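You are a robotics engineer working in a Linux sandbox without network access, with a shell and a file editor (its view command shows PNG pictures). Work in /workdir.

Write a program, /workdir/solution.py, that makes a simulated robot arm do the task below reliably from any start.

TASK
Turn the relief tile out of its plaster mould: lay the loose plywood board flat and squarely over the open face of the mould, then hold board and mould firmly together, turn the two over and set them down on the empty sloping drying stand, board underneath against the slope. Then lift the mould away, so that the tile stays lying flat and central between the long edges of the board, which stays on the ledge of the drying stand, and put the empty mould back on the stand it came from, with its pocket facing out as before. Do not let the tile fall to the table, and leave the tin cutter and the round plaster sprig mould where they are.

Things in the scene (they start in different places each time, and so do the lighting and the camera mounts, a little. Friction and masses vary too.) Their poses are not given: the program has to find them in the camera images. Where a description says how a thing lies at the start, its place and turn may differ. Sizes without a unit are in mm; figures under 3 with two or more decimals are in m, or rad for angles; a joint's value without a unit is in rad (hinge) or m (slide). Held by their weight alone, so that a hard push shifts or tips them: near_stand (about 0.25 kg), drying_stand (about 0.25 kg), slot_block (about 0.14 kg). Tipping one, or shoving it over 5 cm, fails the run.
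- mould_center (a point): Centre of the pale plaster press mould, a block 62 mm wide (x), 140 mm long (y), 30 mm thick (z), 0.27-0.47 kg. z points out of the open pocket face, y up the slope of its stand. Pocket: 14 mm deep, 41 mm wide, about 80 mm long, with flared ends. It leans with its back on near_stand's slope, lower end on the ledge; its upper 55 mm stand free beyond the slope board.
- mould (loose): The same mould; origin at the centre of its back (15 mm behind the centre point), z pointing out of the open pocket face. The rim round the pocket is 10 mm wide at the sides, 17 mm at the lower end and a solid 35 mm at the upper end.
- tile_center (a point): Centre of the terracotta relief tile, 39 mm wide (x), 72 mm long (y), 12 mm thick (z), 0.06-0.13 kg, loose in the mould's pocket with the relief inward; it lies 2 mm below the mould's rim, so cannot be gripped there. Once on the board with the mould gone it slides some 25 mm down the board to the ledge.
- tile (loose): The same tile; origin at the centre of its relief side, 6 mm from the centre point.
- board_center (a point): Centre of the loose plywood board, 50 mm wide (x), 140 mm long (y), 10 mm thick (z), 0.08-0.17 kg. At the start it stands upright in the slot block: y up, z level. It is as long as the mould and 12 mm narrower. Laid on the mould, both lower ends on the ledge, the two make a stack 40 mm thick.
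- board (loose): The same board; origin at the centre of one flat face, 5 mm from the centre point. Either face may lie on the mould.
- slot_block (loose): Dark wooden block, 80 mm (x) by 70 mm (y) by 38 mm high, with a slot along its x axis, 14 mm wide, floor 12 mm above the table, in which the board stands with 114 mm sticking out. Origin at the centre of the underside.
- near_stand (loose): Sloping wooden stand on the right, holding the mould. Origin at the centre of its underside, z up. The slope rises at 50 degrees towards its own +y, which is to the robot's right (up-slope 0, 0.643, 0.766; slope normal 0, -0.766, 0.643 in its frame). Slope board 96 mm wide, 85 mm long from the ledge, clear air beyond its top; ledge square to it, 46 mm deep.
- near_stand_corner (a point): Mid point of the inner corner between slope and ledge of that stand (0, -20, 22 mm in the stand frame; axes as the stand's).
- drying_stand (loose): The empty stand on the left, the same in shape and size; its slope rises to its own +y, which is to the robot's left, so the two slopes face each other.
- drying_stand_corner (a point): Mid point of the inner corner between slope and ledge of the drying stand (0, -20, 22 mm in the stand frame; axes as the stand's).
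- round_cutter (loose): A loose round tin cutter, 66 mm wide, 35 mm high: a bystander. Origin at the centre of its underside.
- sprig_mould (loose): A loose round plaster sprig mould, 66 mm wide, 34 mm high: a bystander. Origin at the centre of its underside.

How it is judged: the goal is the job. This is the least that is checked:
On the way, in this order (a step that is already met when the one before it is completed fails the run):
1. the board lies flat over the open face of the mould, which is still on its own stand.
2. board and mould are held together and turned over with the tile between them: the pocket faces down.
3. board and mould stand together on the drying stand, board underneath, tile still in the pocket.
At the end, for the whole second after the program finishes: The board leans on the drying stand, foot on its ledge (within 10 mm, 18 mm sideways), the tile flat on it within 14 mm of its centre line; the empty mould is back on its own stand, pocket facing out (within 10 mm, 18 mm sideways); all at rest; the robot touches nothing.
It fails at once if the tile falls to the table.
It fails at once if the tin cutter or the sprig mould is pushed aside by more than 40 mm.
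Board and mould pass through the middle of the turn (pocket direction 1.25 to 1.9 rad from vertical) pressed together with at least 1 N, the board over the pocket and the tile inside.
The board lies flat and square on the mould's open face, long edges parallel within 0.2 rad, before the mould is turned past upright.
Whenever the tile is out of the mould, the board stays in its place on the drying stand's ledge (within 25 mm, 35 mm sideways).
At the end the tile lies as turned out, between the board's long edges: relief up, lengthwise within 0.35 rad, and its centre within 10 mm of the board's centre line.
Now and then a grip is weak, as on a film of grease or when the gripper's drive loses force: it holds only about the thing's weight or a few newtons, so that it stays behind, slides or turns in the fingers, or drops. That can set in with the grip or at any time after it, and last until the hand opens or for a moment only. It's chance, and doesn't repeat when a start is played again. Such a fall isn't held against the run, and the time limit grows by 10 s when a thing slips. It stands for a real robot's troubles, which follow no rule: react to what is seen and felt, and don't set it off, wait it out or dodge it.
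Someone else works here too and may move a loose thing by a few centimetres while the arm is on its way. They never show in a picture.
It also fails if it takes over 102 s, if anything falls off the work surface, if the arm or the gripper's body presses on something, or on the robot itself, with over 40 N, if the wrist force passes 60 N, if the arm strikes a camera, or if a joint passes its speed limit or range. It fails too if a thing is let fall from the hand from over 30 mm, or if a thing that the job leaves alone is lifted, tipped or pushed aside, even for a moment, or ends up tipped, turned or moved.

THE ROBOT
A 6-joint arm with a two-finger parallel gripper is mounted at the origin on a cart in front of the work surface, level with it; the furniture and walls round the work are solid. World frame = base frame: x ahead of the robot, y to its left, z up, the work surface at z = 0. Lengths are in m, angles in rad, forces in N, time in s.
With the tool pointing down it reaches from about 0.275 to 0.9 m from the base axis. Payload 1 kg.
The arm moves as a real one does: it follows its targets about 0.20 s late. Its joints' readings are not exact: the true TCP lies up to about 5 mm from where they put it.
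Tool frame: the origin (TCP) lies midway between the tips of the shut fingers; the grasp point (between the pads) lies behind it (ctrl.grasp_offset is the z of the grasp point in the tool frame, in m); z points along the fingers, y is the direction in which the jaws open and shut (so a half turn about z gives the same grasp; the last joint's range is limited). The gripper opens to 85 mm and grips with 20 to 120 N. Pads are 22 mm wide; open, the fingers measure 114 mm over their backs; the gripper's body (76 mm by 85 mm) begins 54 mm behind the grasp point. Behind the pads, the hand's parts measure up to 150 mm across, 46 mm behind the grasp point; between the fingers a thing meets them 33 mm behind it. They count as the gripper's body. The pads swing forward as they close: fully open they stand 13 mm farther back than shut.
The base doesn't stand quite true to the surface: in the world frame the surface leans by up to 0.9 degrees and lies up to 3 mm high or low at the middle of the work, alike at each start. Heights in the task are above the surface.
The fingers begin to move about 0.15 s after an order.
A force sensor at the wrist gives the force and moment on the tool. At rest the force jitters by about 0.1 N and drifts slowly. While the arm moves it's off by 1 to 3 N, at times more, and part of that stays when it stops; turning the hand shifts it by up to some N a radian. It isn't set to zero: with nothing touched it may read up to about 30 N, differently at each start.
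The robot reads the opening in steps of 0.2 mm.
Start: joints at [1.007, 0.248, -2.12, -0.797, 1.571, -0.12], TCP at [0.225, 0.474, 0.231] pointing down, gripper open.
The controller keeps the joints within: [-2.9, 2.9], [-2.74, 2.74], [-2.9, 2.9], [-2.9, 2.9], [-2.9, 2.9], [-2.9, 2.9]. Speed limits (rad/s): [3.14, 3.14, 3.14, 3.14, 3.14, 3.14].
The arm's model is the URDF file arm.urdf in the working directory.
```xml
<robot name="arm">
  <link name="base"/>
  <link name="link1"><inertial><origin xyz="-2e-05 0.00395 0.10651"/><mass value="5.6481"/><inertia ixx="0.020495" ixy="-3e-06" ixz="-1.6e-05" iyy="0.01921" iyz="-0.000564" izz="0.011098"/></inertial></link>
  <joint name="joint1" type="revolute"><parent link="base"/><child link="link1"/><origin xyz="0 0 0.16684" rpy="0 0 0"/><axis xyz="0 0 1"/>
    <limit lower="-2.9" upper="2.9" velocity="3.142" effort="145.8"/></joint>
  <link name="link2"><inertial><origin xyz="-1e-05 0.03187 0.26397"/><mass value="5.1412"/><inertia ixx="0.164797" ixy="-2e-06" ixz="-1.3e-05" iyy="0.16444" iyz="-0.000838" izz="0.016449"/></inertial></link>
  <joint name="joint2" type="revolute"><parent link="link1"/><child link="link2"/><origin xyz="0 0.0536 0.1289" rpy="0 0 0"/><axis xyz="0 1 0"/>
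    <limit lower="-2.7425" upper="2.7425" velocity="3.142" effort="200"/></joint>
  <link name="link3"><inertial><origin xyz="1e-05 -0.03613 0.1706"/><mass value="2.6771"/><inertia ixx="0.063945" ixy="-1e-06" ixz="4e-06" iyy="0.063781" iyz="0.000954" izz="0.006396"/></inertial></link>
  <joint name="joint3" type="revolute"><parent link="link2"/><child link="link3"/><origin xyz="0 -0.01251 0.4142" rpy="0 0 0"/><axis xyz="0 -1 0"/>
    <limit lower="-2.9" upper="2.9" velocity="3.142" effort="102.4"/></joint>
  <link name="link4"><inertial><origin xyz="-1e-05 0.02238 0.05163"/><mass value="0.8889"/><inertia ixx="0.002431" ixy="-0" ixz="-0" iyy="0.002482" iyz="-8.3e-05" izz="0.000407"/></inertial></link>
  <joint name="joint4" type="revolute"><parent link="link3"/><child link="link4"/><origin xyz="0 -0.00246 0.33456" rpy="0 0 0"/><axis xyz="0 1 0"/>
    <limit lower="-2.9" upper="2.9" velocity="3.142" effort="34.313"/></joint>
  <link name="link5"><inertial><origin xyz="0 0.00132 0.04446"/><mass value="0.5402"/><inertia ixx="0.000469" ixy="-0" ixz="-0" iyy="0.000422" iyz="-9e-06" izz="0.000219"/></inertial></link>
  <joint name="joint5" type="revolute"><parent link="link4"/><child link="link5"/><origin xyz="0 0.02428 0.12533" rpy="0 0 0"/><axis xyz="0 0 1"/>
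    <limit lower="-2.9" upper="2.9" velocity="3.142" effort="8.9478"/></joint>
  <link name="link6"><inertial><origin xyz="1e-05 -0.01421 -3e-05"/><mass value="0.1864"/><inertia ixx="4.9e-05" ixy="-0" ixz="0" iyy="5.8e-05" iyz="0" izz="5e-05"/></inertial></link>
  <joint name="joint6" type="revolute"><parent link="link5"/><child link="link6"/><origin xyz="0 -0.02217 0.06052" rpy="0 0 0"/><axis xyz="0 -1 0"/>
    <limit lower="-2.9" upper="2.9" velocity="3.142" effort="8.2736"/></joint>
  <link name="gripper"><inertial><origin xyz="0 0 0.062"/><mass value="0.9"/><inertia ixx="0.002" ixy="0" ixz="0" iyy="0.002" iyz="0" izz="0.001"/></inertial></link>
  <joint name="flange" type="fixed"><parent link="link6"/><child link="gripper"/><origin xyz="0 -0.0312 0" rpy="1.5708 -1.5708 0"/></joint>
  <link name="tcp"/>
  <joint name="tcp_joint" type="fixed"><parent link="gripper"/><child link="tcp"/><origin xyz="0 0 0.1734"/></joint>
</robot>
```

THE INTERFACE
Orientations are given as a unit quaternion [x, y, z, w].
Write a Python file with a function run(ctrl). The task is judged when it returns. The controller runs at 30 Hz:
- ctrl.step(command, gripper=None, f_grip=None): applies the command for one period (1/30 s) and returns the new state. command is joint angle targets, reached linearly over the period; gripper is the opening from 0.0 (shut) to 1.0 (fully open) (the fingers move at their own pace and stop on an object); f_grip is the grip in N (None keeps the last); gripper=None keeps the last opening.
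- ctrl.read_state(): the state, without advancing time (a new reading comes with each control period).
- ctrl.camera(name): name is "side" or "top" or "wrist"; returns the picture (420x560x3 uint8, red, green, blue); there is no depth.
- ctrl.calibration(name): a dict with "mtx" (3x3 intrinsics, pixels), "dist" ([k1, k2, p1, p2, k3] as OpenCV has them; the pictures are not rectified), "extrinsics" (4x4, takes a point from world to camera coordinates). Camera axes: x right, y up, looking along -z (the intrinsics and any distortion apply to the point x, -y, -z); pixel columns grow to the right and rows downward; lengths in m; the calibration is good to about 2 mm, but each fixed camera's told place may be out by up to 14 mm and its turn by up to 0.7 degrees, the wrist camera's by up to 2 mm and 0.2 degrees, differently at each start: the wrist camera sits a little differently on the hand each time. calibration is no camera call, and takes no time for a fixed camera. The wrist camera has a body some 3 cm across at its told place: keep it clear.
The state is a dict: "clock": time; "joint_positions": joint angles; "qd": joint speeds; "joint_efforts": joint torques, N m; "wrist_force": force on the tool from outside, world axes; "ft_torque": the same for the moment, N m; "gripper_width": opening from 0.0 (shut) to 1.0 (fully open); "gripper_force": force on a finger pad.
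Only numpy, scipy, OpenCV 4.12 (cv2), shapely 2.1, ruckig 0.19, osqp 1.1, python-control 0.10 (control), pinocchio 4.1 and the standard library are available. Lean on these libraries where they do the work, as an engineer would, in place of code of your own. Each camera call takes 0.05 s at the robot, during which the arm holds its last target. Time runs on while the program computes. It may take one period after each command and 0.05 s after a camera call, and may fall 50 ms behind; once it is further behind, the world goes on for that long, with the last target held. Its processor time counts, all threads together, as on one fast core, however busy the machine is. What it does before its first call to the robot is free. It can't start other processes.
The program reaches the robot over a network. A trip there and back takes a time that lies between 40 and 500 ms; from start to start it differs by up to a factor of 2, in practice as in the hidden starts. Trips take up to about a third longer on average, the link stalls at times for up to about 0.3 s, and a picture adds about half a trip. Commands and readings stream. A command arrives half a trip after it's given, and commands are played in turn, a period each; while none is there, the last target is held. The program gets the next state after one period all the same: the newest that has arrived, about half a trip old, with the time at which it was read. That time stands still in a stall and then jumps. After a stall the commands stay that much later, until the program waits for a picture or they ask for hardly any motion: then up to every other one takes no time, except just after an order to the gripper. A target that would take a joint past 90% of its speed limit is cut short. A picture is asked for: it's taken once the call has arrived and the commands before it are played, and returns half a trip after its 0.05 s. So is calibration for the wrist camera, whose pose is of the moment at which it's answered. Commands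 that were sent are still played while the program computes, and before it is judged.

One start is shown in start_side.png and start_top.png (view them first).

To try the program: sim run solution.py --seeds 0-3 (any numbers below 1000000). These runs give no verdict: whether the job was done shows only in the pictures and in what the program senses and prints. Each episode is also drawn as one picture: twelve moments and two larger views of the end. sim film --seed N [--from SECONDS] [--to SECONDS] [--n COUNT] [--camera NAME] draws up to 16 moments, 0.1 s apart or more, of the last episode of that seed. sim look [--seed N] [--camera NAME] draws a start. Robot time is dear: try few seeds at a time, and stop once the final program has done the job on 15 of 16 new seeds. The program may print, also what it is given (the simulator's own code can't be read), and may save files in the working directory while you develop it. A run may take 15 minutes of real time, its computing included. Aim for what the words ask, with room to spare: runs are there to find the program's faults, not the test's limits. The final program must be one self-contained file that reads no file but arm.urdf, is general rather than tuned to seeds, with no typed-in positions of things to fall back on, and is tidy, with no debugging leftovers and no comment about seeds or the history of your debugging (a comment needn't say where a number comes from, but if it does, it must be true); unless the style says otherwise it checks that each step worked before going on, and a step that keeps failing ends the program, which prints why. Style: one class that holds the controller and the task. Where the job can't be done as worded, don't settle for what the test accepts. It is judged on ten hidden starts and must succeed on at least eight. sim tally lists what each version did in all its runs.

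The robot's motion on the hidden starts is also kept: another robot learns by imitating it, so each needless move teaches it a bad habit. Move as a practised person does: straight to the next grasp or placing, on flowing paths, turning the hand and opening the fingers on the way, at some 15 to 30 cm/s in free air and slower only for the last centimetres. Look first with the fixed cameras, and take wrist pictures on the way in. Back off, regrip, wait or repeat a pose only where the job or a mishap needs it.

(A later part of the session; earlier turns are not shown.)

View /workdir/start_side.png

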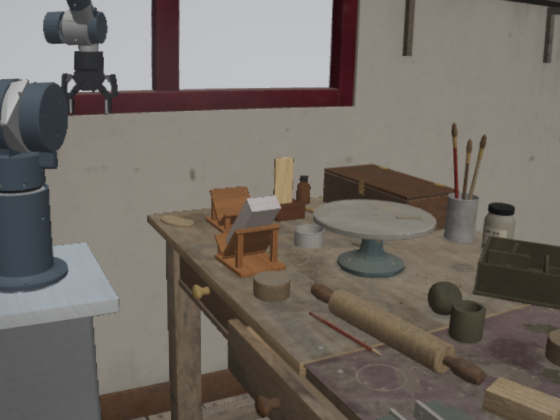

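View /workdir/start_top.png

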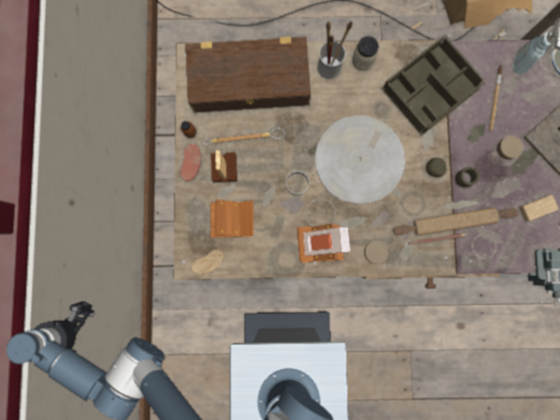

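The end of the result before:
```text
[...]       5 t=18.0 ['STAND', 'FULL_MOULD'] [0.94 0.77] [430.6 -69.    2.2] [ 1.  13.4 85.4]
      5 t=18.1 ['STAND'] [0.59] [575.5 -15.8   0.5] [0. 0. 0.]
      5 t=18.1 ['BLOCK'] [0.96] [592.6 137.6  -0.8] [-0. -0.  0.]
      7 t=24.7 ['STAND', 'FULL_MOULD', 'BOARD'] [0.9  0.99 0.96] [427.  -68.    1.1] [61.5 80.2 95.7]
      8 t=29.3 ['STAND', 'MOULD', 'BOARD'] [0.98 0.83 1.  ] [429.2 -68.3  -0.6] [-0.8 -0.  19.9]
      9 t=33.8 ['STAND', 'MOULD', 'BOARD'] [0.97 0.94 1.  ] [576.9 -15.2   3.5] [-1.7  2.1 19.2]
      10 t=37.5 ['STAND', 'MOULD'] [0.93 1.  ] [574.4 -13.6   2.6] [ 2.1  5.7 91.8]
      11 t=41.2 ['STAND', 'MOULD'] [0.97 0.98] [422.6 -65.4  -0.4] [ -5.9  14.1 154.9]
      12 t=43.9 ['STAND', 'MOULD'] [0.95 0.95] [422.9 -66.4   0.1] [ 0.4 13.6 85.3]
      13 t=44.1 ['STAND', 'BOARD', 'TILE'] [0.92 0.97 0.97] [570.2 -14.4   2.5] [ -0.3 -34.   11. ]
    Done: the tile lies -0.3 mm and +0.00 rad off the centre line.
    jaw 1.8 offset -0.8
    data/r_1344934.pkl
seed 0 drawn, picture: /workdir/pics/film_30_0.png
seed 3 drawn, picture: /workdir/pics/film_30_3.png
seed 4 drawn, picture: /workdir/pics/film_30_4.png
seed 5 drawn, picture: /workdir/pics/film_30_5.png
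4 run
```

```bash
cd /workdir; python dev/plot.py data/r_1360653.pkl data/r_1312753.pkl data/r_1344934.pkl; python dev/show.py data/r_1312753.pkl 6 12
```

View /workdir/pics/P.png

View /workdir/pics/W.png

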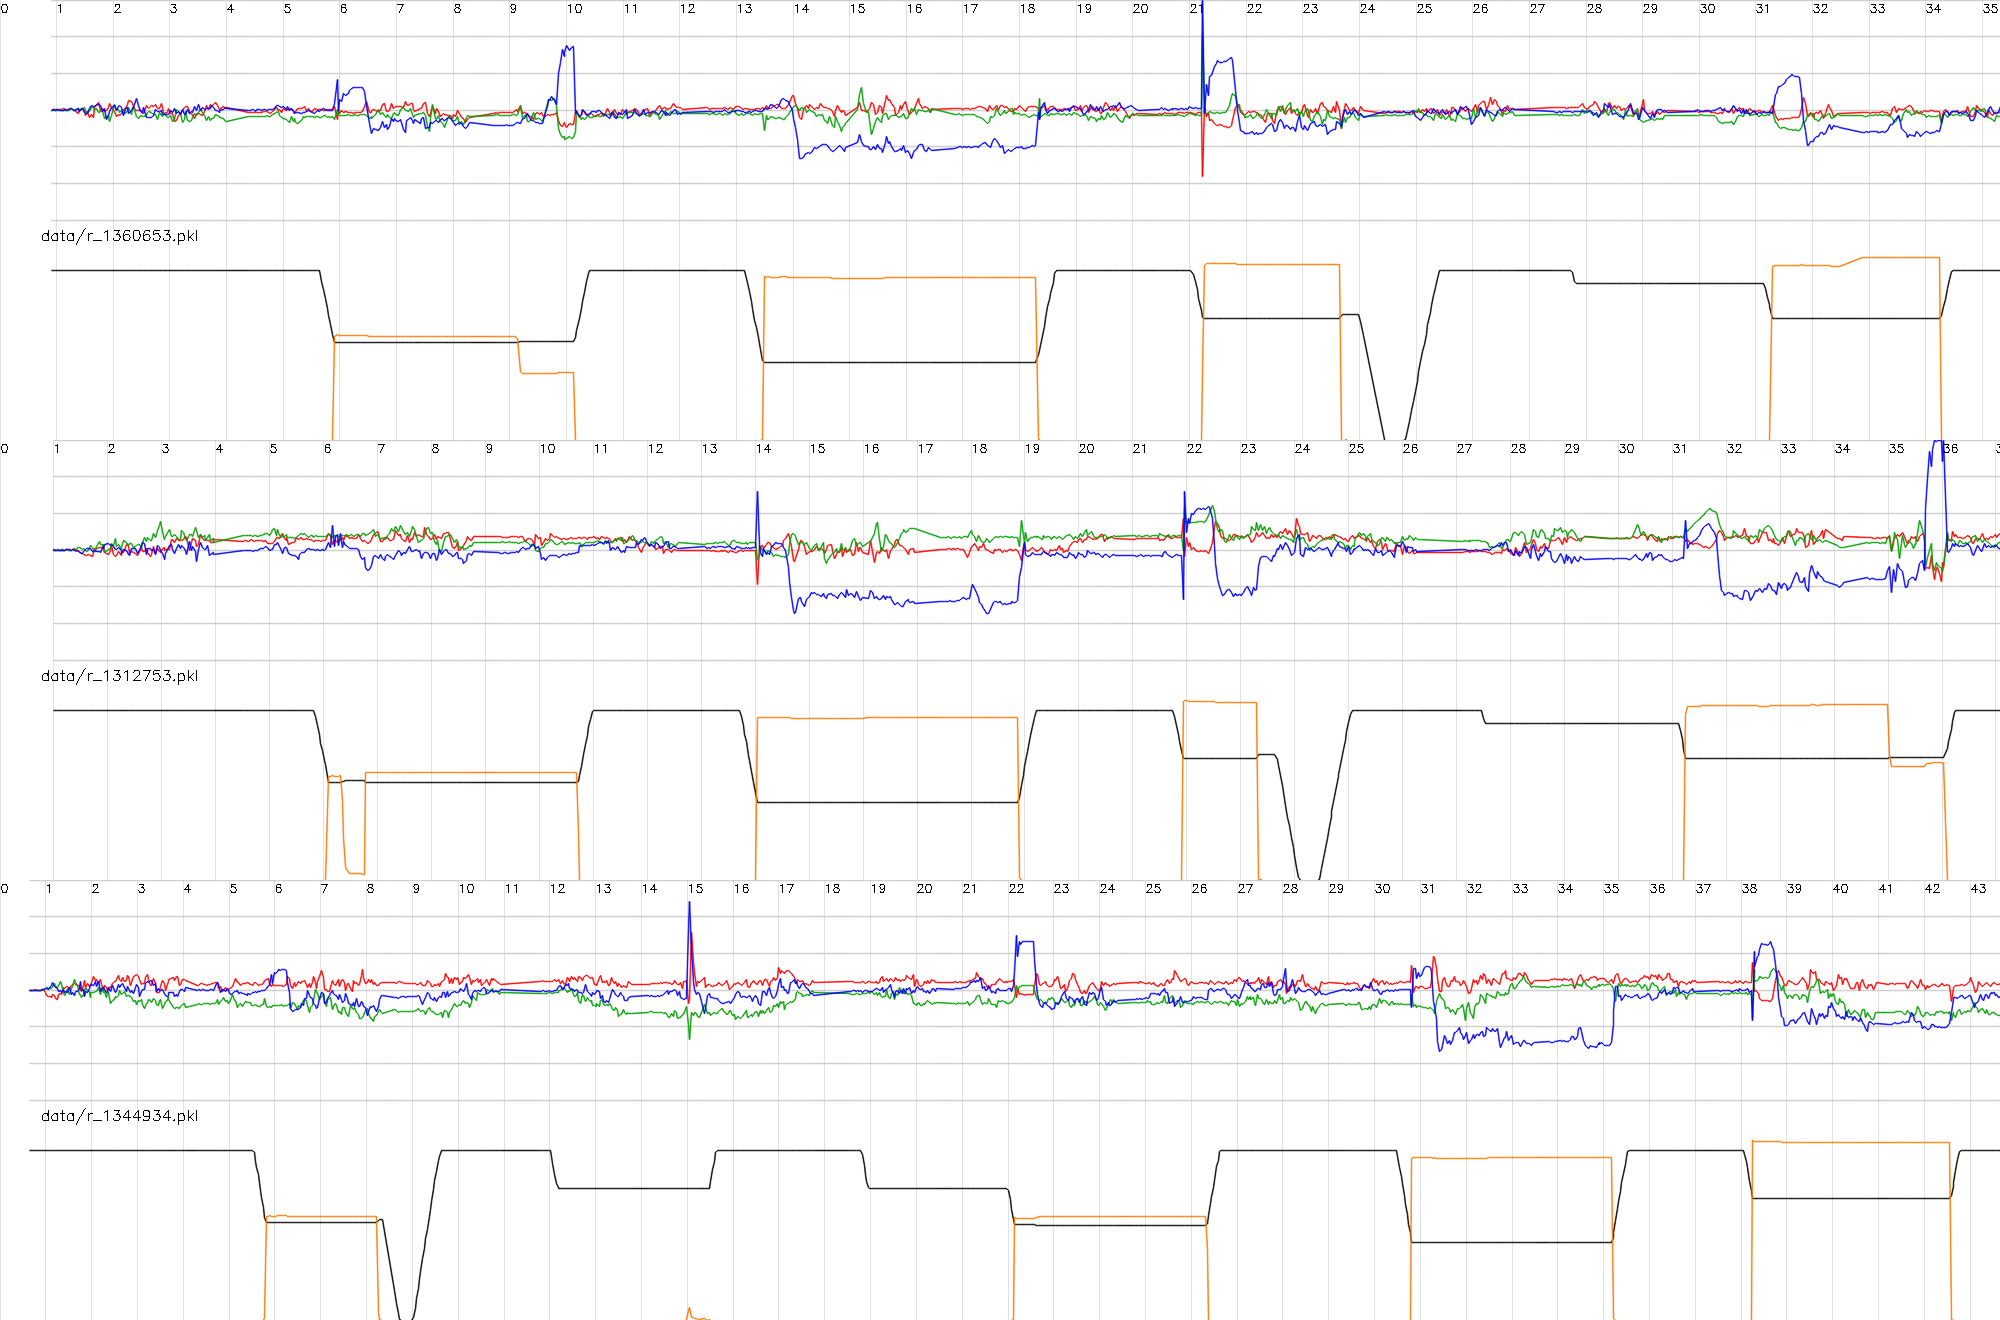

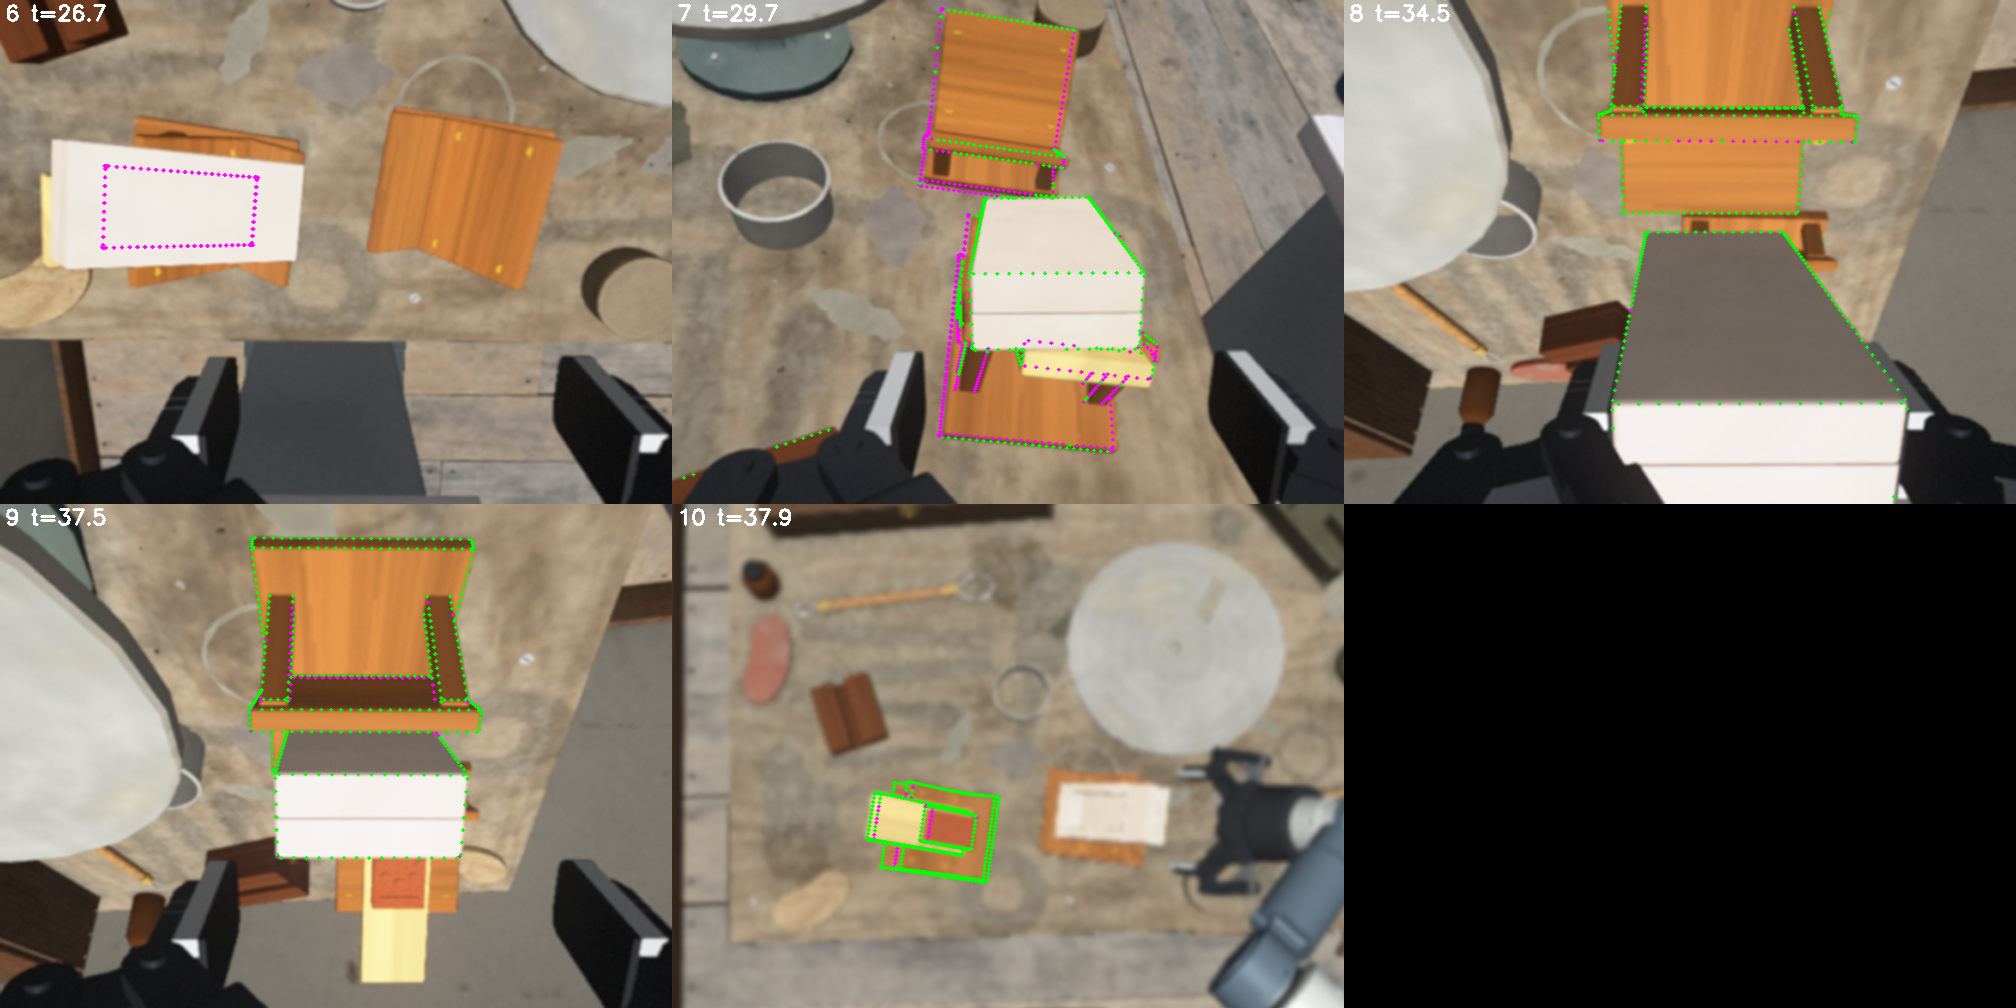

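```bash
cd /workdir; python - <<'E'
s=open('dev/task.py').read()
def rep(a,b):
    global s
    assert a in s,a
    s=s.replace(a,b)
rep("        self.step(force=LANDING_FORCE)\n","")
rep("LANDING_FORCE = 30  # light enough that the pads give if the load lands early\n","")
rep("[(0.034, 0.008, 0), (0.03, 0.002","[(0.034, 0.010, 0), (0.03, 0.003")
rep('''        require(np.abs(np.diff(targets, axis=0)).max() < 2.8 * PERIOD, 'the path is too fast for a joint')
''','''        stretch = np.abs(np.diff(targets, axis=0)).max() / (JOINT_SPEED * PERIOD)
        require(stretch < 3, 'the path leads through a singular pose')
        if stretch > 1:
            curve = make_interp_spline(np.linspace(0, 1, len(targets)), targets, k=1)
            targets = curve(np.linspace(0, 1, int(len(targets) * stretch) + 1))
''')
rep("HAND_DOWN =","JOINT_SPEED = 2.2\nHAND_DOWN =")
rep('''                        print('Stopping: the job is not done.')''','''                        print(f'Stopping: {step.__name__} cannot be completed.')''')
open('dev/task.py','w').write(s)
s=open('dev/vision.py').read().replace("import BSpline","import BSpline, make_interp_spline")
open('dev/vision.py','w').write(s)
E
cat dev/vision.py dev/task.py > solution.py; awk 'length>120{print FNR": "length}' solution.py; sed -n 1,470p solution.py
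```

```bash
cd /workdir; echo '{}' > dev/faults.json; sim run dev/rec.py --seeds 100-107 | cut -c1-200
```

```text
420: 122
428: 126
509: 126
663: 125
776: 122
"""Turn a relief tile out of its plaster mould onto a plywood board.

The board is taken by its edges and laid on the mould. The hand twists a quarter turn, clamps
the two together and swings them over onto the drying stand, twists back, lifts the mould off
and returns it. Things are found by matching box models to the pictures, first by colour and
then by edges: roughly in the top camera, and exactly in the wrist camera on the way in.
"""
from collections import namedtuple
from itertools import product
from operator import itemgetter

import cv2
import numpy as np
import pinocchio as pin
from scipy.interpolate import BSpline, make_interp_spline
from scipy.ndimage import uniform_filter1d
from scipy.spatial.transform import Rotation

cv2.setNumThreads(1)
first, second = itemgetter(0), itemgetter(1)


def require(condition, complaint):
    if not condition:
        raise RuntimeError(complaint)


# ---------------------------------------------------------------- poses

def shift(x=0.0, y=0.0, z=0.0):
    pose = np.eye(4)
    pose[:3, 3] = x, y, z
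    return pose


def turn(x=0.0, y=0.0, z=0.0):
    """Pose turned by a rotation vector."""
    pose = np.eye(4)
    pose[:3, :3] = pin.exp3(np.array([x, y, z], float))
    return pose


def between(a, b):
    """Pose b in the frame of pose a."""
    return np.linalg.solve(a, b)


def place(pose, points):
    return points @ pose[:3, :3].T + pose[:3, 3]


def rotation(pose):
    return pin.log3(pose[:3, :3])


def heading(pose):
    return np.arctan2(pose[1, 0], pose[0, 0])


def distance(a, b):
    return np.linalg.norm(a[:3, 3] - b[:3, 3])


def raised(pose, height):
    return shift(z=height) @ pose


def moved(parts, motion):
    return [part._replace(pose=motion @ part.pose) for part in parts]


# ---------------------------------------------------------------- shapes

WOOD, DARK_WOOD, PLY, PLASTER = range(4)
Shape = namedtuple('Shape', 'frames halves materials points tangents')


def box(xs, ys, zs, material, frame=np.eye(4)):
    """Box from its extents in mm."""
    spans = np.array([xs, ys, zs]) / 1000
    return frame @ shift(*spans.mean(1)), np.diff(spans).ravel() / 2, material


def make_shape(boxes, patches=(), inset=0.00015):
    """Union of boxes, with points along its edges.

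    Patches add colour but no edges. Rounded edges show `inset` inside the sharp ones."""
    points, tangents = [], []
    for frame, half, _ in boxes:
        for axis, a, b in product(range(3), (-1, 1), (-1, 1)):
            count = max(4, int(half[axis] / 0.002))
            local = np.tile(np.roll([0, a, b], axis) * (half - inset), (count, 1))
            local[:, axis] = np.linspace(-1, 1, count) * (half[axis] - 0.0015)
            points.append(place(frame, local))
            tangents.append(np.tile(frame[:3, axis] * 2 * half[axis] / count, (count, 1)))
    frames, halves, materials = map(np.array, zip(*boxes, *patches))
    return Shape(frames, halves, materials, np.vstack(points), np.vstack(tangents))


# Board, mould and tile have their origin at the centre: x across, y along, z out of the face.
LENGTH = 0.140
CORNER = shift(0, -0.020, 0.022) @ turn(x=np.radians(50))  # of a stand: y up the slope, z out of it

STAND = make_shape([
    box((-48, 48), (-8, 85), (-10, 0), WOOD, CORNER),
    box((-48, 48), (-8, 0), (-10, 46), WOOD, CORNER),
    box((-50, 50), (-55, 65), (0, 8), WOOD),
    box((32, 44), (28, 40), (4, 74), WOOD),
    box((-44, -32), (28, 40), (4, 74), WOOD)], inset=0.0004)
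BLOCK = make_shape([box((-40, 40), (-35, -7), (0, 38), DARK_WOOD), box((-40, 40), (7, 35), (0, 38), DARK_WOOD)],
                   [box((-39, 39), (-8, 8), (0, 12), DARK_WOOD)])
BOARD = make_shape([box((-25, 25), (-70, 70), (-5, 5), PLY)])
MOULD = make_shape([box((-31, 31), (-70, 70), (-15, 15), PLASTER)])
FULL_MOULD = make_shape([box((-31, 31), (-70, 70), (-15, 15), PLASTER)],
                        [box((-19, 19), (-48, 24), (14, 15.1), WOOD)])
POCKET = make_shape([box((-20.5, 20.5), (-53, 35), (14.8, 15.2), PLASTER)])
TILE = make_shape([box((-19.5, 19.5), (-36, 36), (-6, 6), WOOD)])
ROUND = make_shape([box((-33, 33), (-14, 14), (0, 35), PLASTER, turn(z=i * np.pi / 4)) for i in range(4)])


def edge_points(parts):
    return np.vstack([place(part.pose, part.shape.points) for part in parts])


def gap(points, parts):
    """Least distance from the points to the parts; negative inside them."""
    beyond = np.array([np.abs(place(np.linalg.inv(frame), points)) - half for part in parts
                       for frame, half in zip(part.pose @ part.shape.frames, part.shape.halves)])
    return (np.linalg.norm(np.maximum(beyond, 0), axis=2) + np.minimum(beyond.max(2), 0)).min()


def seat(height):
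    """Pose, in a stand's frame, of a slab with its foot on the ledge and its centre `height` off the slope."""
    return CORNER @ shift(0, LENGTH / 2, height)


FLIP = turn(y=np.pi)
END_FOR_END = turn(z=np.pi)
IN_SLOT = shift(z=0.012 + LENGTH / 2) @ turn(x=np.pi / 2)
ON_MOULD = shift(z=0.020)
MOULD_HOME = seat(0.015)
MOULD_TURNED = seat(0.025) @ FLIP


# ---------------------------------------------------------------- vision

View = namedtuple('View', 'image colours blind matrix camera')
# A thing to be found. slack: how far (m, rad) its pose may be off along and about its own
# axes, relative to the part numbered `base`, or to the world if that is None.
Part = namedtuple('Part', 'shape pose slack base', defaults=(None,))

# Slack of things in various situations.
FIXED = np.full(6, 1e-4)
LEVEL = np.array([0.03, 0.03, 1e-4, 1e-4, 1e-4, 0.3])
ON_TABLE = np.array([0.03, 0.03, 0.004, 0.015, 0.015, 0.3])
SEATED = np.array([0.01, 0.0005, 0.0005, 0.003, 0.003, 0.04])
SLOTTED = np.array([0.01, 0.0005, 0.002, 0.03, 0.02, 0.03])
IN_HAND = np.array([0.004, 0.008, 0.004, 0.06, 0.03, 0.03])
LOOSE = np.array([0.02, 0.02, 0.02, 0.2, 0.1, 0.2])

WORK_CENTRE, WORK_REACH = np.array([0.54, 0.0, 0.0]), 0.32  # the part of the bench that is searched
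SEEN = 0.6  # share of a thing's edges that must match the picture


def make_view(picture, calibration, camera):
    """Rectify a picture and rate each pixel from -1 to 1 for each material.

    Colours are scaled from 0 for the bench to 1 for the wooden stands, whatever the light."""
    image = cv2.undistort(picture, calibration['mtx'], calibration['dist']).astype(np.float32)
    image = cv2.GaussianBlur(image, (0, 0), 0.7)
    view = View(image, None, None, calibration['mtx'], camera)
    red, green, blue = cv2.split(cv2.log(image + 4))
    warmth, redness = red - blue, red - green
    hand = ((warmth < 0.2) & (image[..., 0] < 45)).astype(np.uint8)
    blind = cv2.dilate(cv2.morphologyEx(hand, cv2.MORPH_OPEN, np.ones((5, 5))), np.ones((9, 9))) > 0

    rows, columns = np.mgrid[:len(red):4, :red.shape[1]:4].reshape(2, -1)
    samples = np.array([warmth[rows, columns], redness[rows, columns], green[rows, columns]])
    directions = rays(view, np.c_[columns, rows])
    ground = camera[:3, 3] - directions * camera[2, 3] / np.minimum(directions[:, 2:], -1e-3)
    benchlike = (samples[0] > 0.1) & (samples[0] < 0.55) & ~blind[rows, columns]
    on_bench = benchlike & (np.linalg.norm(ground - WORK_CENTRE, axis=1) < 0.22)
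    bench = np.median(samples[:, on_bench if on_bench.sum() > 100 else benchlike], axis=1)
    span = np.clip(np.percentile(samples[0], 99.5) - bench[0], 0.55, 0.95)
    warmth, redness, light = (warmth - bench[0]) / span, (redness - bench[1]) / (0.48 * span), green - bench[2]

    colours = np.clip(np.array([
        np.minimum(warmth - 0.6, redness - 0.5) / 0.12,
        np.minimum(redness - 0.45, -0.3 - light) / 0.12,
        np.minimum((warmth - 0.2) / 0.08, (0.45 - redness) / 0.12),
        np.minimum(np.maximum(-0.12 - warmth, light - 0.2), 0.15 - warmth) / 0.08], np.float32), -1, 1)
    return view._replace(colours=colours, blind=blind)


def camera_pose(calibration):
    """Camera to world, with OpenCV's axes."""
    return np.linalg.inv(calibration['extrinsics']) @ turn(x=np.pi)


def project(view, points):
    local = (points - view.camera[:3, 3]) @ view.camera[:3, :3]
    return (local @ view.matrix.T)[..., :2] / np.maximum(local[..., 2:], 0.01)


def in_frame(view, pixels):
    return ((pixels > 4) & (pixels < np.array(view.image.shape[1::-1]) - 5)).all(1)


def rays(view, pixels):
    return np.c_[pixels, np.ones(len(pixels))] @ (view.camera[:3, :3] @ np.linalg.inv(view.matrix)).T


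def entry(view, directions, parts, shrink=0.0):
    """Where each ray from the camera enters each box, in ray lengths; inf if it misses."""
    frames = np.concatenate([part.pose @ part.shape.frames for part in parts])
    halves = np.concatenate([part.shape.halves for part in parts])[..., None] - shrink
    back = frames[:, :3, :3].transpose(0, 2, 1)
    origin = back @ (view.camera[:3, 3] - frames[:, :3, 3])[..., None]
    scale = 1 / (back @ directions.T + 1e-12)
    middle, reach = -origin * scale, halves * np.abs(scale)
    near, far = (middle - reach).max(1), (middle + reach).min(1)
    return np.where((near < far) & (far > 0), near, np.inf)


def nearest(view, pixels, parts, labels):
    """Label of the box seen at each pixel; -1 where there is none."""
    depths = entry(view, rays(view, pixels), parts)
    return np.where(np.isfinite(depths.min(0)), np.asarray(labels)[depths.argmin(0)], -1)


def render(view, parts, corner, size, step):
    """Material seen at every step-th pixel of a window; -1 where there is none."""
    columns, rows = np.meshgrid(*(corner[i] + step * np.arange(size[i]) for i in (0, 1)))
    materials = np.concatenate([part.shape.materials for part in parts])
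    return nearest(view, np.c_[columns.ravel(), rows.ravel()], parts, materials).reshape(rows.shape)


def search(view, parts, reach, yaws, covers=(), cell=0.002):
    """Slide and turn a group of parts over the table to where its colours match best.

    Returns the moved parts and the match, from -1 to 1."""
    centre = np.mean([place(part.pose, part.shape.points).mean(0) for part in parts], axis=0)
    scale = view.matrix[0, 0] / np.linalg.norm(centre - view.camera[:3, 3])
    step = max(1, int(round(cell * scale)))
    colours = view.colours[:, ::step, ::step] * ~view.blind[::step, ::step]
    if covers:
        colours = colours * (render(view, covers, (0, 0), colours.shape[:0:-1], step) < 0)
    pad, slide = 200, int(reach * scale / step) + 1
    colours = np.pad(colours, ((0, 0), (pad, pad), (pad, pad)))
    best = (parts, -1.0)
    for yaw in yaws:
        turned = moved(parts, shift(*centre) @ turn(z=yaw) @ shift(*-centre))
        outline = project(view, edge_points(turned)) / step
        low = np.maximum(outline.min(0).astype(int) - 5, slide - pad)
        high = np.minimum(outline.max(0).astype(int) + 7, np.array(colours.shape[:0:-1]) - pad - slide)
        if (high - low).min() < 1:
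            continue
        seen = render(view, turned, low * step, high - low, step)
        window = colours[:, low[1] + pad - slide:high[1] + pad + slide, low[0] + pad - slide:high[0] + pad + slide]
        match, total = 0.0, 0.0
        for material in np.unique(seen[seen >= 0]):
            inside = (seen == material).astype(np.float32)
            ring = cv2.dilate(inside, np.ones((9, 9))) - inside
            template = inside - ring * (0.3 if material == PLASTER else 1.0)
            match = match + cv2.matchTemplate(window[material], template, cv2.TM_CCORR)
            total += np.abs(template).sum()
        if total and match.max() / total > best[1]:
            offset = np.array(cv2.minMaxLoc(match)[3]) - slide
            ray = rays(view, project(view, centre[None]) + offset * step)[0]
            spot = view.camera[:3, 3] + ray * (centre[2] - view.camera[2, 3]) / ray[2]
            best = (moved(turned, shift(*(spot - centre))), match.max() / total)
    return best


def find_edges(view, parts, span):
    """Match the parts' visible edge points with picture edges up to span pixels away.

    Returns each point's part, place, edge normal, offset in pixels and weight (0: no edge)."""
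    owner = np.concatenate([np.full(len(p.shape.points), i) for i, p in enumerate(parts)])
    points = edge_points(parts)
    tangents = np.vstack([p.shape.tangents @ p.pose[:3, :3].T for p in parts])
    pixels = project(view, points)
    along = project(view, points + tangents) - pixels
    keep = in_frame(view, pixels)
    keep[keep] = ~view.blind[tuple(pixels[keep, ::-1].round().astype(int).T)]
    keep[keep] = entry(view, points[keep] - view.camera[:3, 3], parts, 0.00055).min(0) > 1
    owner, points, pixels, along = owner[keep], points[keep], pixels[keep], along[keep]
    if not keep.any():
        return owner, points, pixels, np.zeros(0), np.zeros(0)
    spacing = np.linalg.norm(along, axis=1) + 1e-12
    along /= spacing[:, None]
    normals = along[:, ::-1] * [1, -1]
    offsets = np.arange(-span - 1.5, span + 1.6, 0.5)
    line = pixels[:, None] + offsets[:, None] * normals[:, None]
    profile = sum(cv2.remap(view.image, (line + side * along[:, None]).astype(np.float32), None,
                            cv2.INTER_LINEAR, borderMode=cv2.BORDER_REPLICATE) for side in (-1.5, 0, 1.5)) / 3
    change = profile[:, 4:] - profile[:, :-4]
    tint = change - profile[:, 2:-2] * (change.sum(2) / (profile[:, 2:-2].sum(2) + 1))[..., None]
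    strength = np.sqrt((change ** 2).sum(2) + 16 * (tint ** 2).sum(2))
    before, here, after = strength[:, :-2], strength[:, 1:-1], strength[:, 2:]
    contrast = here / (np.linalg.norm(profile[:, 3:-3], axis=2) + 40)
    rating = np.minimum(contrast, 0.25) * ((here >= before) & (here > after) & (contrast > 0.04))
    pick = np.arange(len(owner)), (rating * np.exp(-(offsets[3:-3] / span) ** 2)).argmax(1)
    fine = 0.25 * (before - after)[pick] / np.minimum((before - 2 * here + after)[pick], -1e-6)
    weights = rating[pick] / 0.25 * np.clip(spacing / 6, 0.3, 2)
    return owner, points, normals, offsets[3:-3][pick[1]] + fine.clip(-0.5, 0.5), weights


def fit(view, parts, spans=(18, 14, 10, 6, 4, 3, 3)):
    """Fit the parts to the picture's edges.

    Returns the fitted parts and, for each, the share of its visible edge points that match."""
    parts = list(parts)
    carried = [[i] for i in range(len(parts))]
    for i in reversed(range(len(parts))):
        if parts[i].base is not None:
            carried[parts[i].base] += carried[i]
    stiffness = 1 / np.concatenate([part.slack for part in parts]) ** 2
    total = np.zeros(len(stiffness))
    for span in spans:
        owner, points, normals, offsets, weights = find_edges(view, parts, span)
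        pixels = project(view, points)
        gradient = np.stack([((project(view, points + 1e-5 * axis) - pixels) * normals).sum(1)
                             for axis in np.eye(3)], axis=1) / 1e-5
        jacobian = np.hstack([
            np.isin(owner, group)[:, None] * np.hstack([
                gradient @ part.pose[:3, :3], np.cross(points - part.pose[:3, 3], gradient) @ part.pose[:3, :3]])
            for part, group in zip(parts, carried)])
        step = np.zeros_like(total)
        for width in span * np.array([0.8, 0.5, 0.35]):
            robust = 0.3 * weights / (1 + ((offsets - jacobian @ step) / width) ** 2) ** 2 / max(1, width) ** 2
            step = np.linalg.solve((jacobian.T * robust) @ jacobian + np.diag(stiffness),
                                   jacobian.T @ (robust * offsets) - stiffness * total)
        total += step
        for i in reversed(range(len(parts))):
            twist, pose = step[6 * i:6 * i + 6], parts[i].pose
            motion = pose @ shift(*twist[:3]) @ turn(*twist[3:]) @ np.linalg.inv(pose)
            for j in carried[i]:
                parts[j] = parts[j]._replace(pose=motion @ parts[j].pose)
    tolerance = np.maximum(1.5, 0.0007 * np.linalg.norm(gradient, axis=1))
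    good = (weights > 0) & (np.abs(offsets - jacobian @ step) < tolerance)
    numbers = [i for i, part in enumerate(parts) for _ in part.shape.frames]
    left, right = (nearest(view, pixels + side * normals, parts, numbers) for side in (-2.5, 2.5))
    counts = np.where(left != right, 1.0, 0.2)  # edges within a thing's outline may not show in flat light
    return parts, [(good * counts)[owner == i].sum() / max(15, counts[owner == i].sum()) for i in range(len(parts))]


def fit_with(view, parts, others):
    """Fit two groups of parts at once, so that each hides the other where it should."""
    return fit(view, parts + [p if p.base is None else p._replace(base=p.base + len(parts)) for p in others])


def locate(view, parts, held=(), off_centre=False):
    """Find a support and what lies on it within some centimetres of where they are expected."""
    parts, _ = search(view, parts, 0.07, np.linspace(-0.36, 0.36, 5), held, cell=0.003)
    choices = [parts[:1] + [p._replace(pose=p.pose @ shift(x)) for p in parts[1:]]
               for x in ((-0.012, -0.006, 0, 0.006, 0.012) if off_centre else (0,))]
    parts, _ = max((search(view, choice, 0.02, (-0.11, 0, 0.11), held) for choice in choices), key=second)
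    parts, _ = search(view, parts, 0.01, (-0.04, 0, 0.04), held)
    return fit_with(view, parts, held)


def survey(view):
    """Poses of the near stand, the drying stand and the slot block in a picture from above."""
    groups = (
        ('mould on its stand', np.pi, 0.45,
         lambda pose: [Part(STAND, pose, LEVEL), Part(FULL_MOULD, pose @ MOULD_HOME, SEATED, 0)]),
        ('drying stand', 0.0, 0.45, lambda pose: [Part(STAND, pose, LEVEL)]),
        ('board in its block', np.pi, 1.5,
         lambda pose: [Part(BLOCK, pose, LEVEL), Part(BOARD, pose @ IN_SLOT, SLOTTED, 0)]))
    poses, found = [], []
    for name, heading, spread, group in groups:
        yaws = heading + np.linspace(-spread, spread, int(2 * spread / 0.2) + 1)
        parts, _ = search(view, group(shift(*WORK_CENTRE)), WORK_REACH, yaws[::2], found, cell=0.006)
        parts, _ = search(view, group(shift(*parts[0].pose[:3, 3])), 0.07, yaws, found)
        parts, match = search(view, parts, 0.01, np.linspace(-0.1, 0.1, 5))
        parts, quality = fit(view, parts, (2, 2))
        require(match > 0.25 and quality[0] > 0.45, f'the {name} is not to be seen')
        poses.append(parts[0].pose)
        found += parts
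    return poses


def find_in_hand(view, load, tool):
    """Fit the held parts, allowing for their having slid or turned between the pads."""
    def slipped(part, slide, pitch=0.0):
        pads = tool @ shift(z=-0.015)
        return part._replace(pose=pads @ turn(y=pitch) @ shift(z=slide) @ between(pads, part.pose))

    slides = (0.0, 0.012, 0.024)
    if len(load) == 1:
        pitches = sorted(np.linspace(-0.84, 0.84, 15), key=abs)
        guesses = [[slipped(load[0], slide, pitch)] for pitch, slide in product(pitches, slides)]
    else:
        guesses = [list(map(slipped, load, pair)) for pair in product(slides, slides)]
    best, best_quality = load, SEEN
    for guess in guesses:
        parts, quality = fit(view, guess)
        if np.mean(quality) > best_quality:
            best, best_quality = parts, np.mean(quality)
        if best_quality > 0.88:
            break
    return best


def find_anywhere(view, shape, places, spot, scenery):
    """Pose, face upwards, and edge match of a slab in one of the likely places or anywhere near a spot."""
    def leaning(centre, yaw, lean, lift):
        height = LENGTH / 2 * np.sin(abs(lean)) + shape.halves[0, 2] * np.cos(lean) + lift
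        ray = centre - view.camera[:3, 3]
        return [Part(shape, shift(*centre + ray * (height - centre[2]) / ray[2]) @ turn(z=yaw) @ turn(x=lean), LOOSE)]

    def refined(parts):
        parts, _ = fit_with(view, search(view, parts, 0.01, (-0.06, 0, 0.06))[0], scenery)
        (slab, *others), (quality, *_) = fit(view, parts, (10, 6, 4, 3))
        if min(gap(edge_points([slab]), others), gap(edge_points(others), [slab])) < -0.0045:
            quality = 0.0
        if edge_points([slab])[:, 2].min() < -0.012:
            quality = 0.0
        return quality + search(view, [slab], 0, (0,))[1], slab.pose if slab.pose[2, 2] > 0 else slab.pose @ FLIP, quality

    guesses = [search(view, [Part(shape, pose, LOOSE)], 0.04, (-0.2, 0, 0.2)) for pose in places]
    result = max((refined(parts) for parts, _ in guesses), key=first)
    if result[2] < 0.9:
        guesses += [search(view, leaning(spot, 0, lean, 0), 0.25, np.arange(0, np.pi, 0.26), cell=0.004)
                    for lean in (-0.8, 0, 0.8)]
        pose = max(guesses, key=second)[0][0].pose
        guesses += [search(view, leaning(pose[:3, 3], heading(pose), lean, lift), 0.03, np.linspace(-0.3, 0.3, 5), cell=0.003)
                    for lean, lift in product(np.linspace(-1.2, 1.2, 9), (0, 0.025, 0.05))]
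        result = max([result] + [refined(parts) for parts, _ in sorted(guesses, key=second)[-8:]], key=first)
    return result[1:]


def find_round_things(view, spot):
    """The tin cutter and the sprig mould, where they are near a spot, by their circular rims."""
    grid = np.stack([*np.mgrid[-0.2:0.2:0.001, -0.2:0.2:0.001], np.full((400, 400), 0.035)], axis=2) + [*spot[:2], 0]
    plan_view = cv2.remap(view.image, project(view, grid).astype(np.float32), None, cv2.INTER_LINEAR).sum(2)
    slope = cv2.Sobel(plan_view, -1, 1, 0) + 1j * cv2.Sobel(plan_view, -1, 0, 1)
    edges = slope ** 2 / (np.abs(slope) ** 2 + 60 ** 2)  # doubled angle, so light and dark sides count alike
    rows, columns = np.mgrid[-36:37, -36:37]
    ring = np.exp(2j * np.arctan2(rows, columns)) * (np.abs(np.hypot(rows, columns) - 32.7) < 1.3)
    rating = sum(cv2.filter2D(part(edges), -1, part(ring)) for part in (np.real, np.imag)) / np.abs(ring).sum()
    peaks = (rating > 0.5) & (rating == cv2.dilate(rating, np.ones((31, 31))))
    return [Part(ROUND, shift(x, y), FIXED) for x, y, _ in grid[peaks]]


def pocket_side(view, pose):
    """Which way round a mould lies, given a pose for it with either face upwards."""
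    slack = np.array([0.001, 0.001, 0.001, 0.005, 0.005, 0.005])
    ways = pose, pose @ END_FOR_END
    outlines = [fit(view, [Part(POCKET, way, slack)], (3, 2))[1][0] for way in ways]
    way = ways[int(outlines[1] - outlines[0] > pose[2, 1])]  # in doubt, the higher end is the upper one
    return way if max(outlines) > 0.15 else way @ FLIP


# ---------------------------------------------------------------- grasps and paths

PERIOD = 1 / 30
SPEED, CREEP, ACCELERATION, SPIN = 0.28, 0.035, 0.7, 1.6  # m/s, m/s, m/s^2, rad/s
JOINT_SPEED = 2.2
HAND_DOWN = turn(x=np.pi)  # fingers down, camera away from the base
FULL_OPENING = 0.085
HOVER = 0.07  # how far short of a grasp or a placing the wrist picture is taken
GAP = 0.0012  # left under a thing when it is let go
BUMP = 13.0  # change of wrist force, N, that counts as contact
BOARD_FORCE, STACK_FORCE, MOULD_FORCE = 50, 80, 80
TRIES = 5


def grasp(depth, height=0.0, roll=0.0, pitch=0.0):
```

```text
seed 100: ran (29.22 s, 1.01 s of it while the program computed)
  peaks (forces smoothed over 0.04 s; joint_speed as a share of its limit): {'wrist_N': 6.96, 'joint_speed': 0.51}
  printed:
    fault None
      1 t=4.7 ['BLOCK', 'BOARD'] [0.99 0.97] [586.6 178.9   0.6] [-11.6  -0.9  82.1]
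      2 t=9.6 ['STAND', 'FULL_MOULD', 'BOARD'] [0.92 0.95 0.98] [ 440.  -125.5    1.9] [ 1.9 65.2 50.5]
      3 t=13.2 ['STAND', 'MOULD', 'BOARD'] [0.89 0.89 1.  ] [ 440.5 -128.8    0.8] [ 0.1  0.1 20. ]
      4 t=17.3 ['STAND', 'MOULD', 'BOARD'] [0.92 0.93 0.99] [482.7  35.3   3.1] [-1.   3.2 19.3]
      5 t=20.8 ['STAND', 'MOULD'] [0.94 1.  ] [482.1  37.1   0.2] [ 2.5  5.7 91.8]
      6 t=24.8 ['STAND', 'MOULD'] [0.94 1.  ] [ 439.1 -124.4    2.4] [ -1.3  16.4 154.6]
      7 t=27.5 ['STAND', 'MOULD'] [0.91 0.97] [ 438.3 -125.8    2.7] [-0.6 13.6 85.2]
      8 t=27.8 ['STAND', 'BOARD', 'TILE'] [0.95 0.93 0.98] [476.1  15.4   0.1] [  0.7 -34.   11. ]
    Done: the tile lies +0.7 mm and +0.01 rad off the centre line.
    jaw 1.0 offset 0.1
    data/r_1334689.pkl
seed 101: ran (28.17 s, 0.71 s of it while the program computed)
  peaks (forces smoothed over 0.04 s; joint_speed as a share of its limit): {'wrist_N': 7.58, 'joint_speed': 0.51}
  printed:
    fault None
      1 t=4.3 ['BLOCK', 'BOARD'] [0.99 0.95] [630.6 131.6   1. ] [ 2.9 -0.3 82.1]
      2 t=8.8 ['STAND', 'FULL_MOULD', 'BOARD'] [0.97 1.   0.99] [ 451.1 -127.2    2.6] [-0.7 52.6 64.5]
      3 t=12.4 ['STAND', 'MOULD', 'BOARD'] [0.95 0.81 1.  ] [ 452.9 -129.9    1.3] [-0.8  0.  19.8]
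      4 t=16.5 ['STAND', 'MOULD', 'BOARD'] [0.95 0.94 1.  ] [484.1  71.9   3.2] [-1.5  0.4 19.8]
      5 t=20.0 ['STAND', 'MOULD'] [0.93 1.  ] [483.8  73.9   1.1] [ 2.   5.7 91.9]
      6 t=23.9 ['STAND', 'MOULD'] [0.98 1.  ] [ 452.4 -126.9    2.6] [  0.4  15.1 155. ]
      7 t=26.6 ['STAND', 'MOULD'] [0.95 0.97] [ 451.9 -127.9    2.8] [-0.8 13.7 85.1]
      8 t=26.8 ['STAND', 'BOARD', 'TILE'] [0.95 0.98 0.98] [481.5  68.3   1.1] [  0.9 -34.   11. ]
    Done: the tile lies +0.9 mm and +0.00 rad off the centre line.
    jaw 1.4 offset -0.8
    data/r_1348246.pkl
seed 102: ran (29.82 s, 0.86 s of it while the program computed)
  peaks (forces smoothed over 0.04 s; joint_speed as a share of its limit): {'wrist_N': 8.02, 'joint_speed': 0.51}; upsets: ['drying_stand was moved 26 mm at 2.9 s']
  printed:
    fault None
      1 t=4.8 ['BLOCK', 'BOARD'] [0.85 0.98] [564.1  -4.8  -1.8] [-10.   -0.3  82. ]
      2 t=9.0 ['STAND', 'FULL_MOULD', 'BOARD'] [0.94 1.   0.99] [ 429.  -119.1   -0.8] [-13.7  48.4  75. ]
      3 t=12.7 ['STAND', 'MOULD', 'BOARD'] [0.92 0.79 1.  ] [ 431.6 -121.1   -0.6] [-0.1  0.1 19.8]
      4 t=17.4 ['STAND', 'MOULD', 'BOARD'] [0.85 0.96 1.  ] [495.1 225.8   2. ] [-1.3  2.1 19.7]
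      5 t=20.9 ['STAND', 'MOULD'] [0.94 1.  ] [493.5 225.9   1. ] [ 2.   5.8 91.7]
      6 t=25.3 ['STAND', 'MOULD'] [0.97 1.  ] [ 426.  -117.4   -0.7] [ -4.8  15.6 156.2]
      7 t=28.1 ['STAND', 'MOULD'] [0.94 0.98] [ 425.6 -117.8   -0.5] [-0.5 13.7 85.1]
      8 t=28.4 ['STAND', 'BOARD', 'TILE'] [0.86 0.9  0.98] [502.1 235.3   0.9] [  2.2 -34.   11. ]
    Done: the tile lies +2.2 mm and +0.01 rad off the centre line.
    jaw 1.0 offset -0.1
    data/r_1356784.pkl
seed 103: ran (30.68 s, 0.82 s of it while the program computed)
  peaks (forces smoothed over 0.04 s; joint_speed as a share of its limit): {'wrist_N': 7.41, 'joint_speed': 0.5}; upsets: ['drying_stand was moved 18 mm at 5.0 s']
  printed:
    fault None
      1 t=4.3 ['BLOCK', 'BOARD'] [0.99 0.87] [561.3 124.2   0.4] [ 7.6 -0.8 82. ]
      2 t=9.0 ['STAND', 'FULL_MOULD', 'BOARD'] [0.5  0.94 0.95] [ 414.1 -115.2    1.5] [-8.5 37.8 84.3]
      3 t=10.2 ['STAND', 'FULL_MOULD', 'BOARD'] [0.79 0.73 0.93] [ 426.3 -113.9    2.7] [-7.3 62.4 99.7]
      4 t=14.0 ['STAND', 'MOULD', 'BOARD'] [0.68 0.89 0.91] [ 429.2 -118.3    1.6] [ 0.1  0.  19.8]
      5 t=18.5 ['STAND', 'MOULD', 'BOARD'] [0.89 0.98 0.97] [426.6  27.9   3.2] [-1.2  2.6 20. ]
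      6 t=22.1 ['STAND', 'MOULD'] [0.91 1.  ] [425.4  31.3  -0.2] [ 1.9  5.8 91.8]
      7 t=26.2 ['STAND', 'MOULD'] [0.65 1.  ] [ 426.5 -110.1    5.4] [ -0.9  12.9 152.2]
      8 t=28.9 ['STAND', 'MOULD'] [0.94 0.98] [ 426.6 -114.4    2.6] [-0.5 13.7 85.2]
      9 t=29.3 ['STAND', 'BOARD', 'TILE'] [0.99 0.98 0.98] [426.5  53.   -0.2] [  0.9 -34.   11. ]
    Done: the tile lies +0.9 mm and +0.00 rad off the centre line.
    jaw 2.1 offset 0.1
    data/r_1333662.pkl
seed 104: ran (29.12 s, 0.7 s of it while the program computed)
  peaks (forces smoothed over 0.04 s; joint_speed as a share of its limit): {'wrist_N': 7.13, 'joint_speed': 0.51}
  printed:
    fault None
      1 t=4.3 ['BLOCK', 'BOARD'] [0.94 0.98] [623.4 120.6   0.9] [-1.3 -0.4 82.1]
      2 t=8.9 ['STAND', 'FULL_MOULD', 'BOARD'] [0.97 0.98 0.97] [ 444.1 -103.4    1.9] [14.  49.3 70.8]
      3 t=12.6 ['STAND', 'MOULD', 'BOARD'] [0.83 0.82 1.  ] [ 446.  -106.1    1.6] [ 0.   0.1 19.7]
      4 t=17.0 ['STAND', 'MOULD', 'BOARD'] [0.96 0.93 1.  ] [462.8 142.2   3.6] [-0.9  2.3 19.4]
      5 t=20.4 ['STAND', 'MOULD'] [0.94 1.  ] [462.7 144.8   1.1] [ 1.9  5.8 91.8]
      6 t=24.6 ['STAND', 'MOULD'] [0.97 1.  ] [ 446.  -103.5    2.5] [  0.7  14.8 154.3]
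      7 t=27.4 ['STAND', 'MOULD'] [0.93 0.98] [ 445.6 -104.9    2.6] [-0.1 13.7 85.1]
      8 t=27.7 ['STAND', 'BOARD', 'TILE'] [0.97 0.96 0.98] [443.6 145.9   1. ] [  1.4 -34.   11. ]
    Done: the tile lies +1.4 mm and +0.00 rad off the centre line.
    jaw 0.8 offset 0.0
    data/r_1317210.pkl
seed 105: ran (33.05 s, 1.1 s of it while the program computed)
  peaks (forces smoothed over 0.04 s; joint_speed as a share of its limit): {'wrist_N': 36.73, 'joint_speed': 0.59}; upsets: ['drying_stand was moved 29 mm at 5.2 s']
  printed:
    fault None
      1 t=4.2 ['BLOCK', 'BOARD'] [0.98 0.83] [586.3  96.6   1.7] [-5.9 -0.4 82.1]
      2 t=8.7 ['STAND', 'FULL_MOULD', 'BOARD'] [0.84 1.   0.87] [488.5 -38.5   1.7] [-13.7  41.8 109.7]
      3 t=11.6 ['STAND', 'FULL_MOULD', 'BOARD'] [0.89 0.96 0.98] [490.8 -48.8   2.6] [ -3.2  30.3 107.3]
      4 t=16.0 ['STAND', 'MOULD', 'BOARD'] [0.86 0.95 0.89] [492.7 -53.4   0.1] [-1.7  0.  19.9]
      5 t=21.0 ['STAND', 'MOULD', 'BOARD'] [0.97 0.92 0.99] [513.2 244.4   6.5] [-4.3  4.9 19.8]
      6 t=24.5 ['STAND', 'MOULD'] [0.95 1.  ] [508.6 246.8   3.1] [ 3.4  5.7 91.7]
      7 t=28.7 ['STAND', 'MOULD'] [0.95 0.92] [484.4 -53.1   1.6] [ -5.8  12.1 153.9]
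      8 t=31.4 ['STAND', 'MOULD'] [0.94 0.97] [484.3 -54.1   2.3] [-0.3 13.8 85.1]
      9 t=31.7 ['STAND', 'BOARD', 'TILE'] [0.83 0.91 0.96] [519.7 260.9   3. ] [  2. -34.  11.]
    Done: the tile lies +2.0 mm and +0.00 rad off the centre line.
    jaw 2.3 offset -1.7
    data/r_1341176.pkl
seed 106: ran (28.6 s, 0.77 s of it while the program computed)
  peaks (forces smoothed over 0.04 s; joint_speed as a share of its limit): {'wrist_N': 7.46, 'joint_speed': 0.51}
  printed:
    fault None
      1 t=4.7 ['BLOCK', 'BOARD'] [1.   0.97] [636.6  89.8   1.4] [11.1 -0.5 82.1]
      2 t=8.8 ['STAND', 'FULL_MOULD', 'BOARD'] [0.95 1.   0.99] [512.1 -28.3   2.6] [ 1.1 54.8 61. ]
      3 t=12.4 ['STAND', 'MOULD', 'BOARD'] [0.86 0.98 1.  ] [513.9 -29.7   1.8] [-0.8  0.1 19.9]
      4 t=16.6 ['STAND', 'MOULD', 'BOARD'] [0.94 0.93 1.  ] [520.6 219.6   4.7] [-1.6  0.7 19.7]
      5 t=20.2 ['STAND', 'MOULD'] [0.95 1.  ] [518.9 220.5   3. ] [ 2.   5.9 91.7]
      6 t=24.2 ['STAND', 'MOULD'] [0.96 1.  ] [510.5 -27.5   2.4] [ -3.2  13.8 155.4]
      7 t=27.0 ['STAND', 'MOULD'] [0.79 0.98] [510.5 -28.    2.6] [-0.4 13.5 85.4]
      8 t=27.2 ['STAND', 'BOARD', 'TILE'] [0.93 0.91 0.96] [515.2 209.9   2.9] [  1.3 -34.   11. ]
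    Done: the tile lies +1.3 mm and +0.00 rad off the centre line.
    jaw 1.4 offset -0.8
    data/r_1308710.pkl
seed 107: ran (29.14 s, 0.77 s of it while the program computed)
  peaks (forces smoothed over 0.04 s; joint_speed as a share of its limit): {'wrist_N': 6.29, 'joint_speed': 0.51}
  printed:
    fault None
      1 t=4.3 ['BLOCK', 'BOARD'] [0.93 0.95] [534.4 251.8  -0.4] [ 5.2 -0.5 82.1]
      2 t=9.2 ['STAND', 'FULL_MOULD', 'BOARD'] [0.65 1.   0.94] [ 452.6 -126.8    1.7] [ 6.3 58.8 59.8]
      3 t=12.9 ['STAND', 'MOULD', 'BOARD'] [0.87 0.77 1.  ] [ 455.2 -129.    -0.1] [-1.4  0.1 19.9]
      4 t=17.1 ['STAND', 'MOULD', 'BOARD'] [0.96 0.95 0.97] [560.2  87.9   3.4] [-2.2  1.5 19.5]
      5 t=20.6 ['STAND', 'MOULD'] [0.95 1.  ] [557.8  88.6   1.5] [ 2.5  5.8 91.8]
      6 t=24.7 ['STAND', 'MOULD'] [0.94 1.  ] [ 453.8 -127.     0.7] [ -1.   15.5 155.7]
      7 t=27.4 ['STAND', 'MOULD'] [0.94 0.97] [ 453.6 -127.8    1. ] [-0.5 13.6 85.1]
      8 t=27.8 ['STAND', 'BOARD', 'TILE'] [0.91 0.97 0.98] [551.   76.    1.4] [ -0.1 -34.   11. ]
    Done: the tile lies -0.1 mm and +0.00 rad off the centre line.
    jaw 1.6 offset -1.4
    data/r_1330329.pkl
seed 100 drawn, picture: /workdir/pics/film_38_100.png
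seed 101 drawn, picture: /workdir/pics/film_38_101.png
seed 102 drawn, picture: /workdir/pics/film_38_102.png
seed 103 drawn, picture: /workdir/pics/film_38_103.png
seed 104 drawn, picture: /workdir/pics/film_38_104.png
seed 105 drawn, picture: /workdir/pics/film_38_105.png
seed 106 drawn, picture: /workdir/pics/film_38_106.png
seed 107 drawn, picture: /workdir/pics/film_38_107.png
8 run
```

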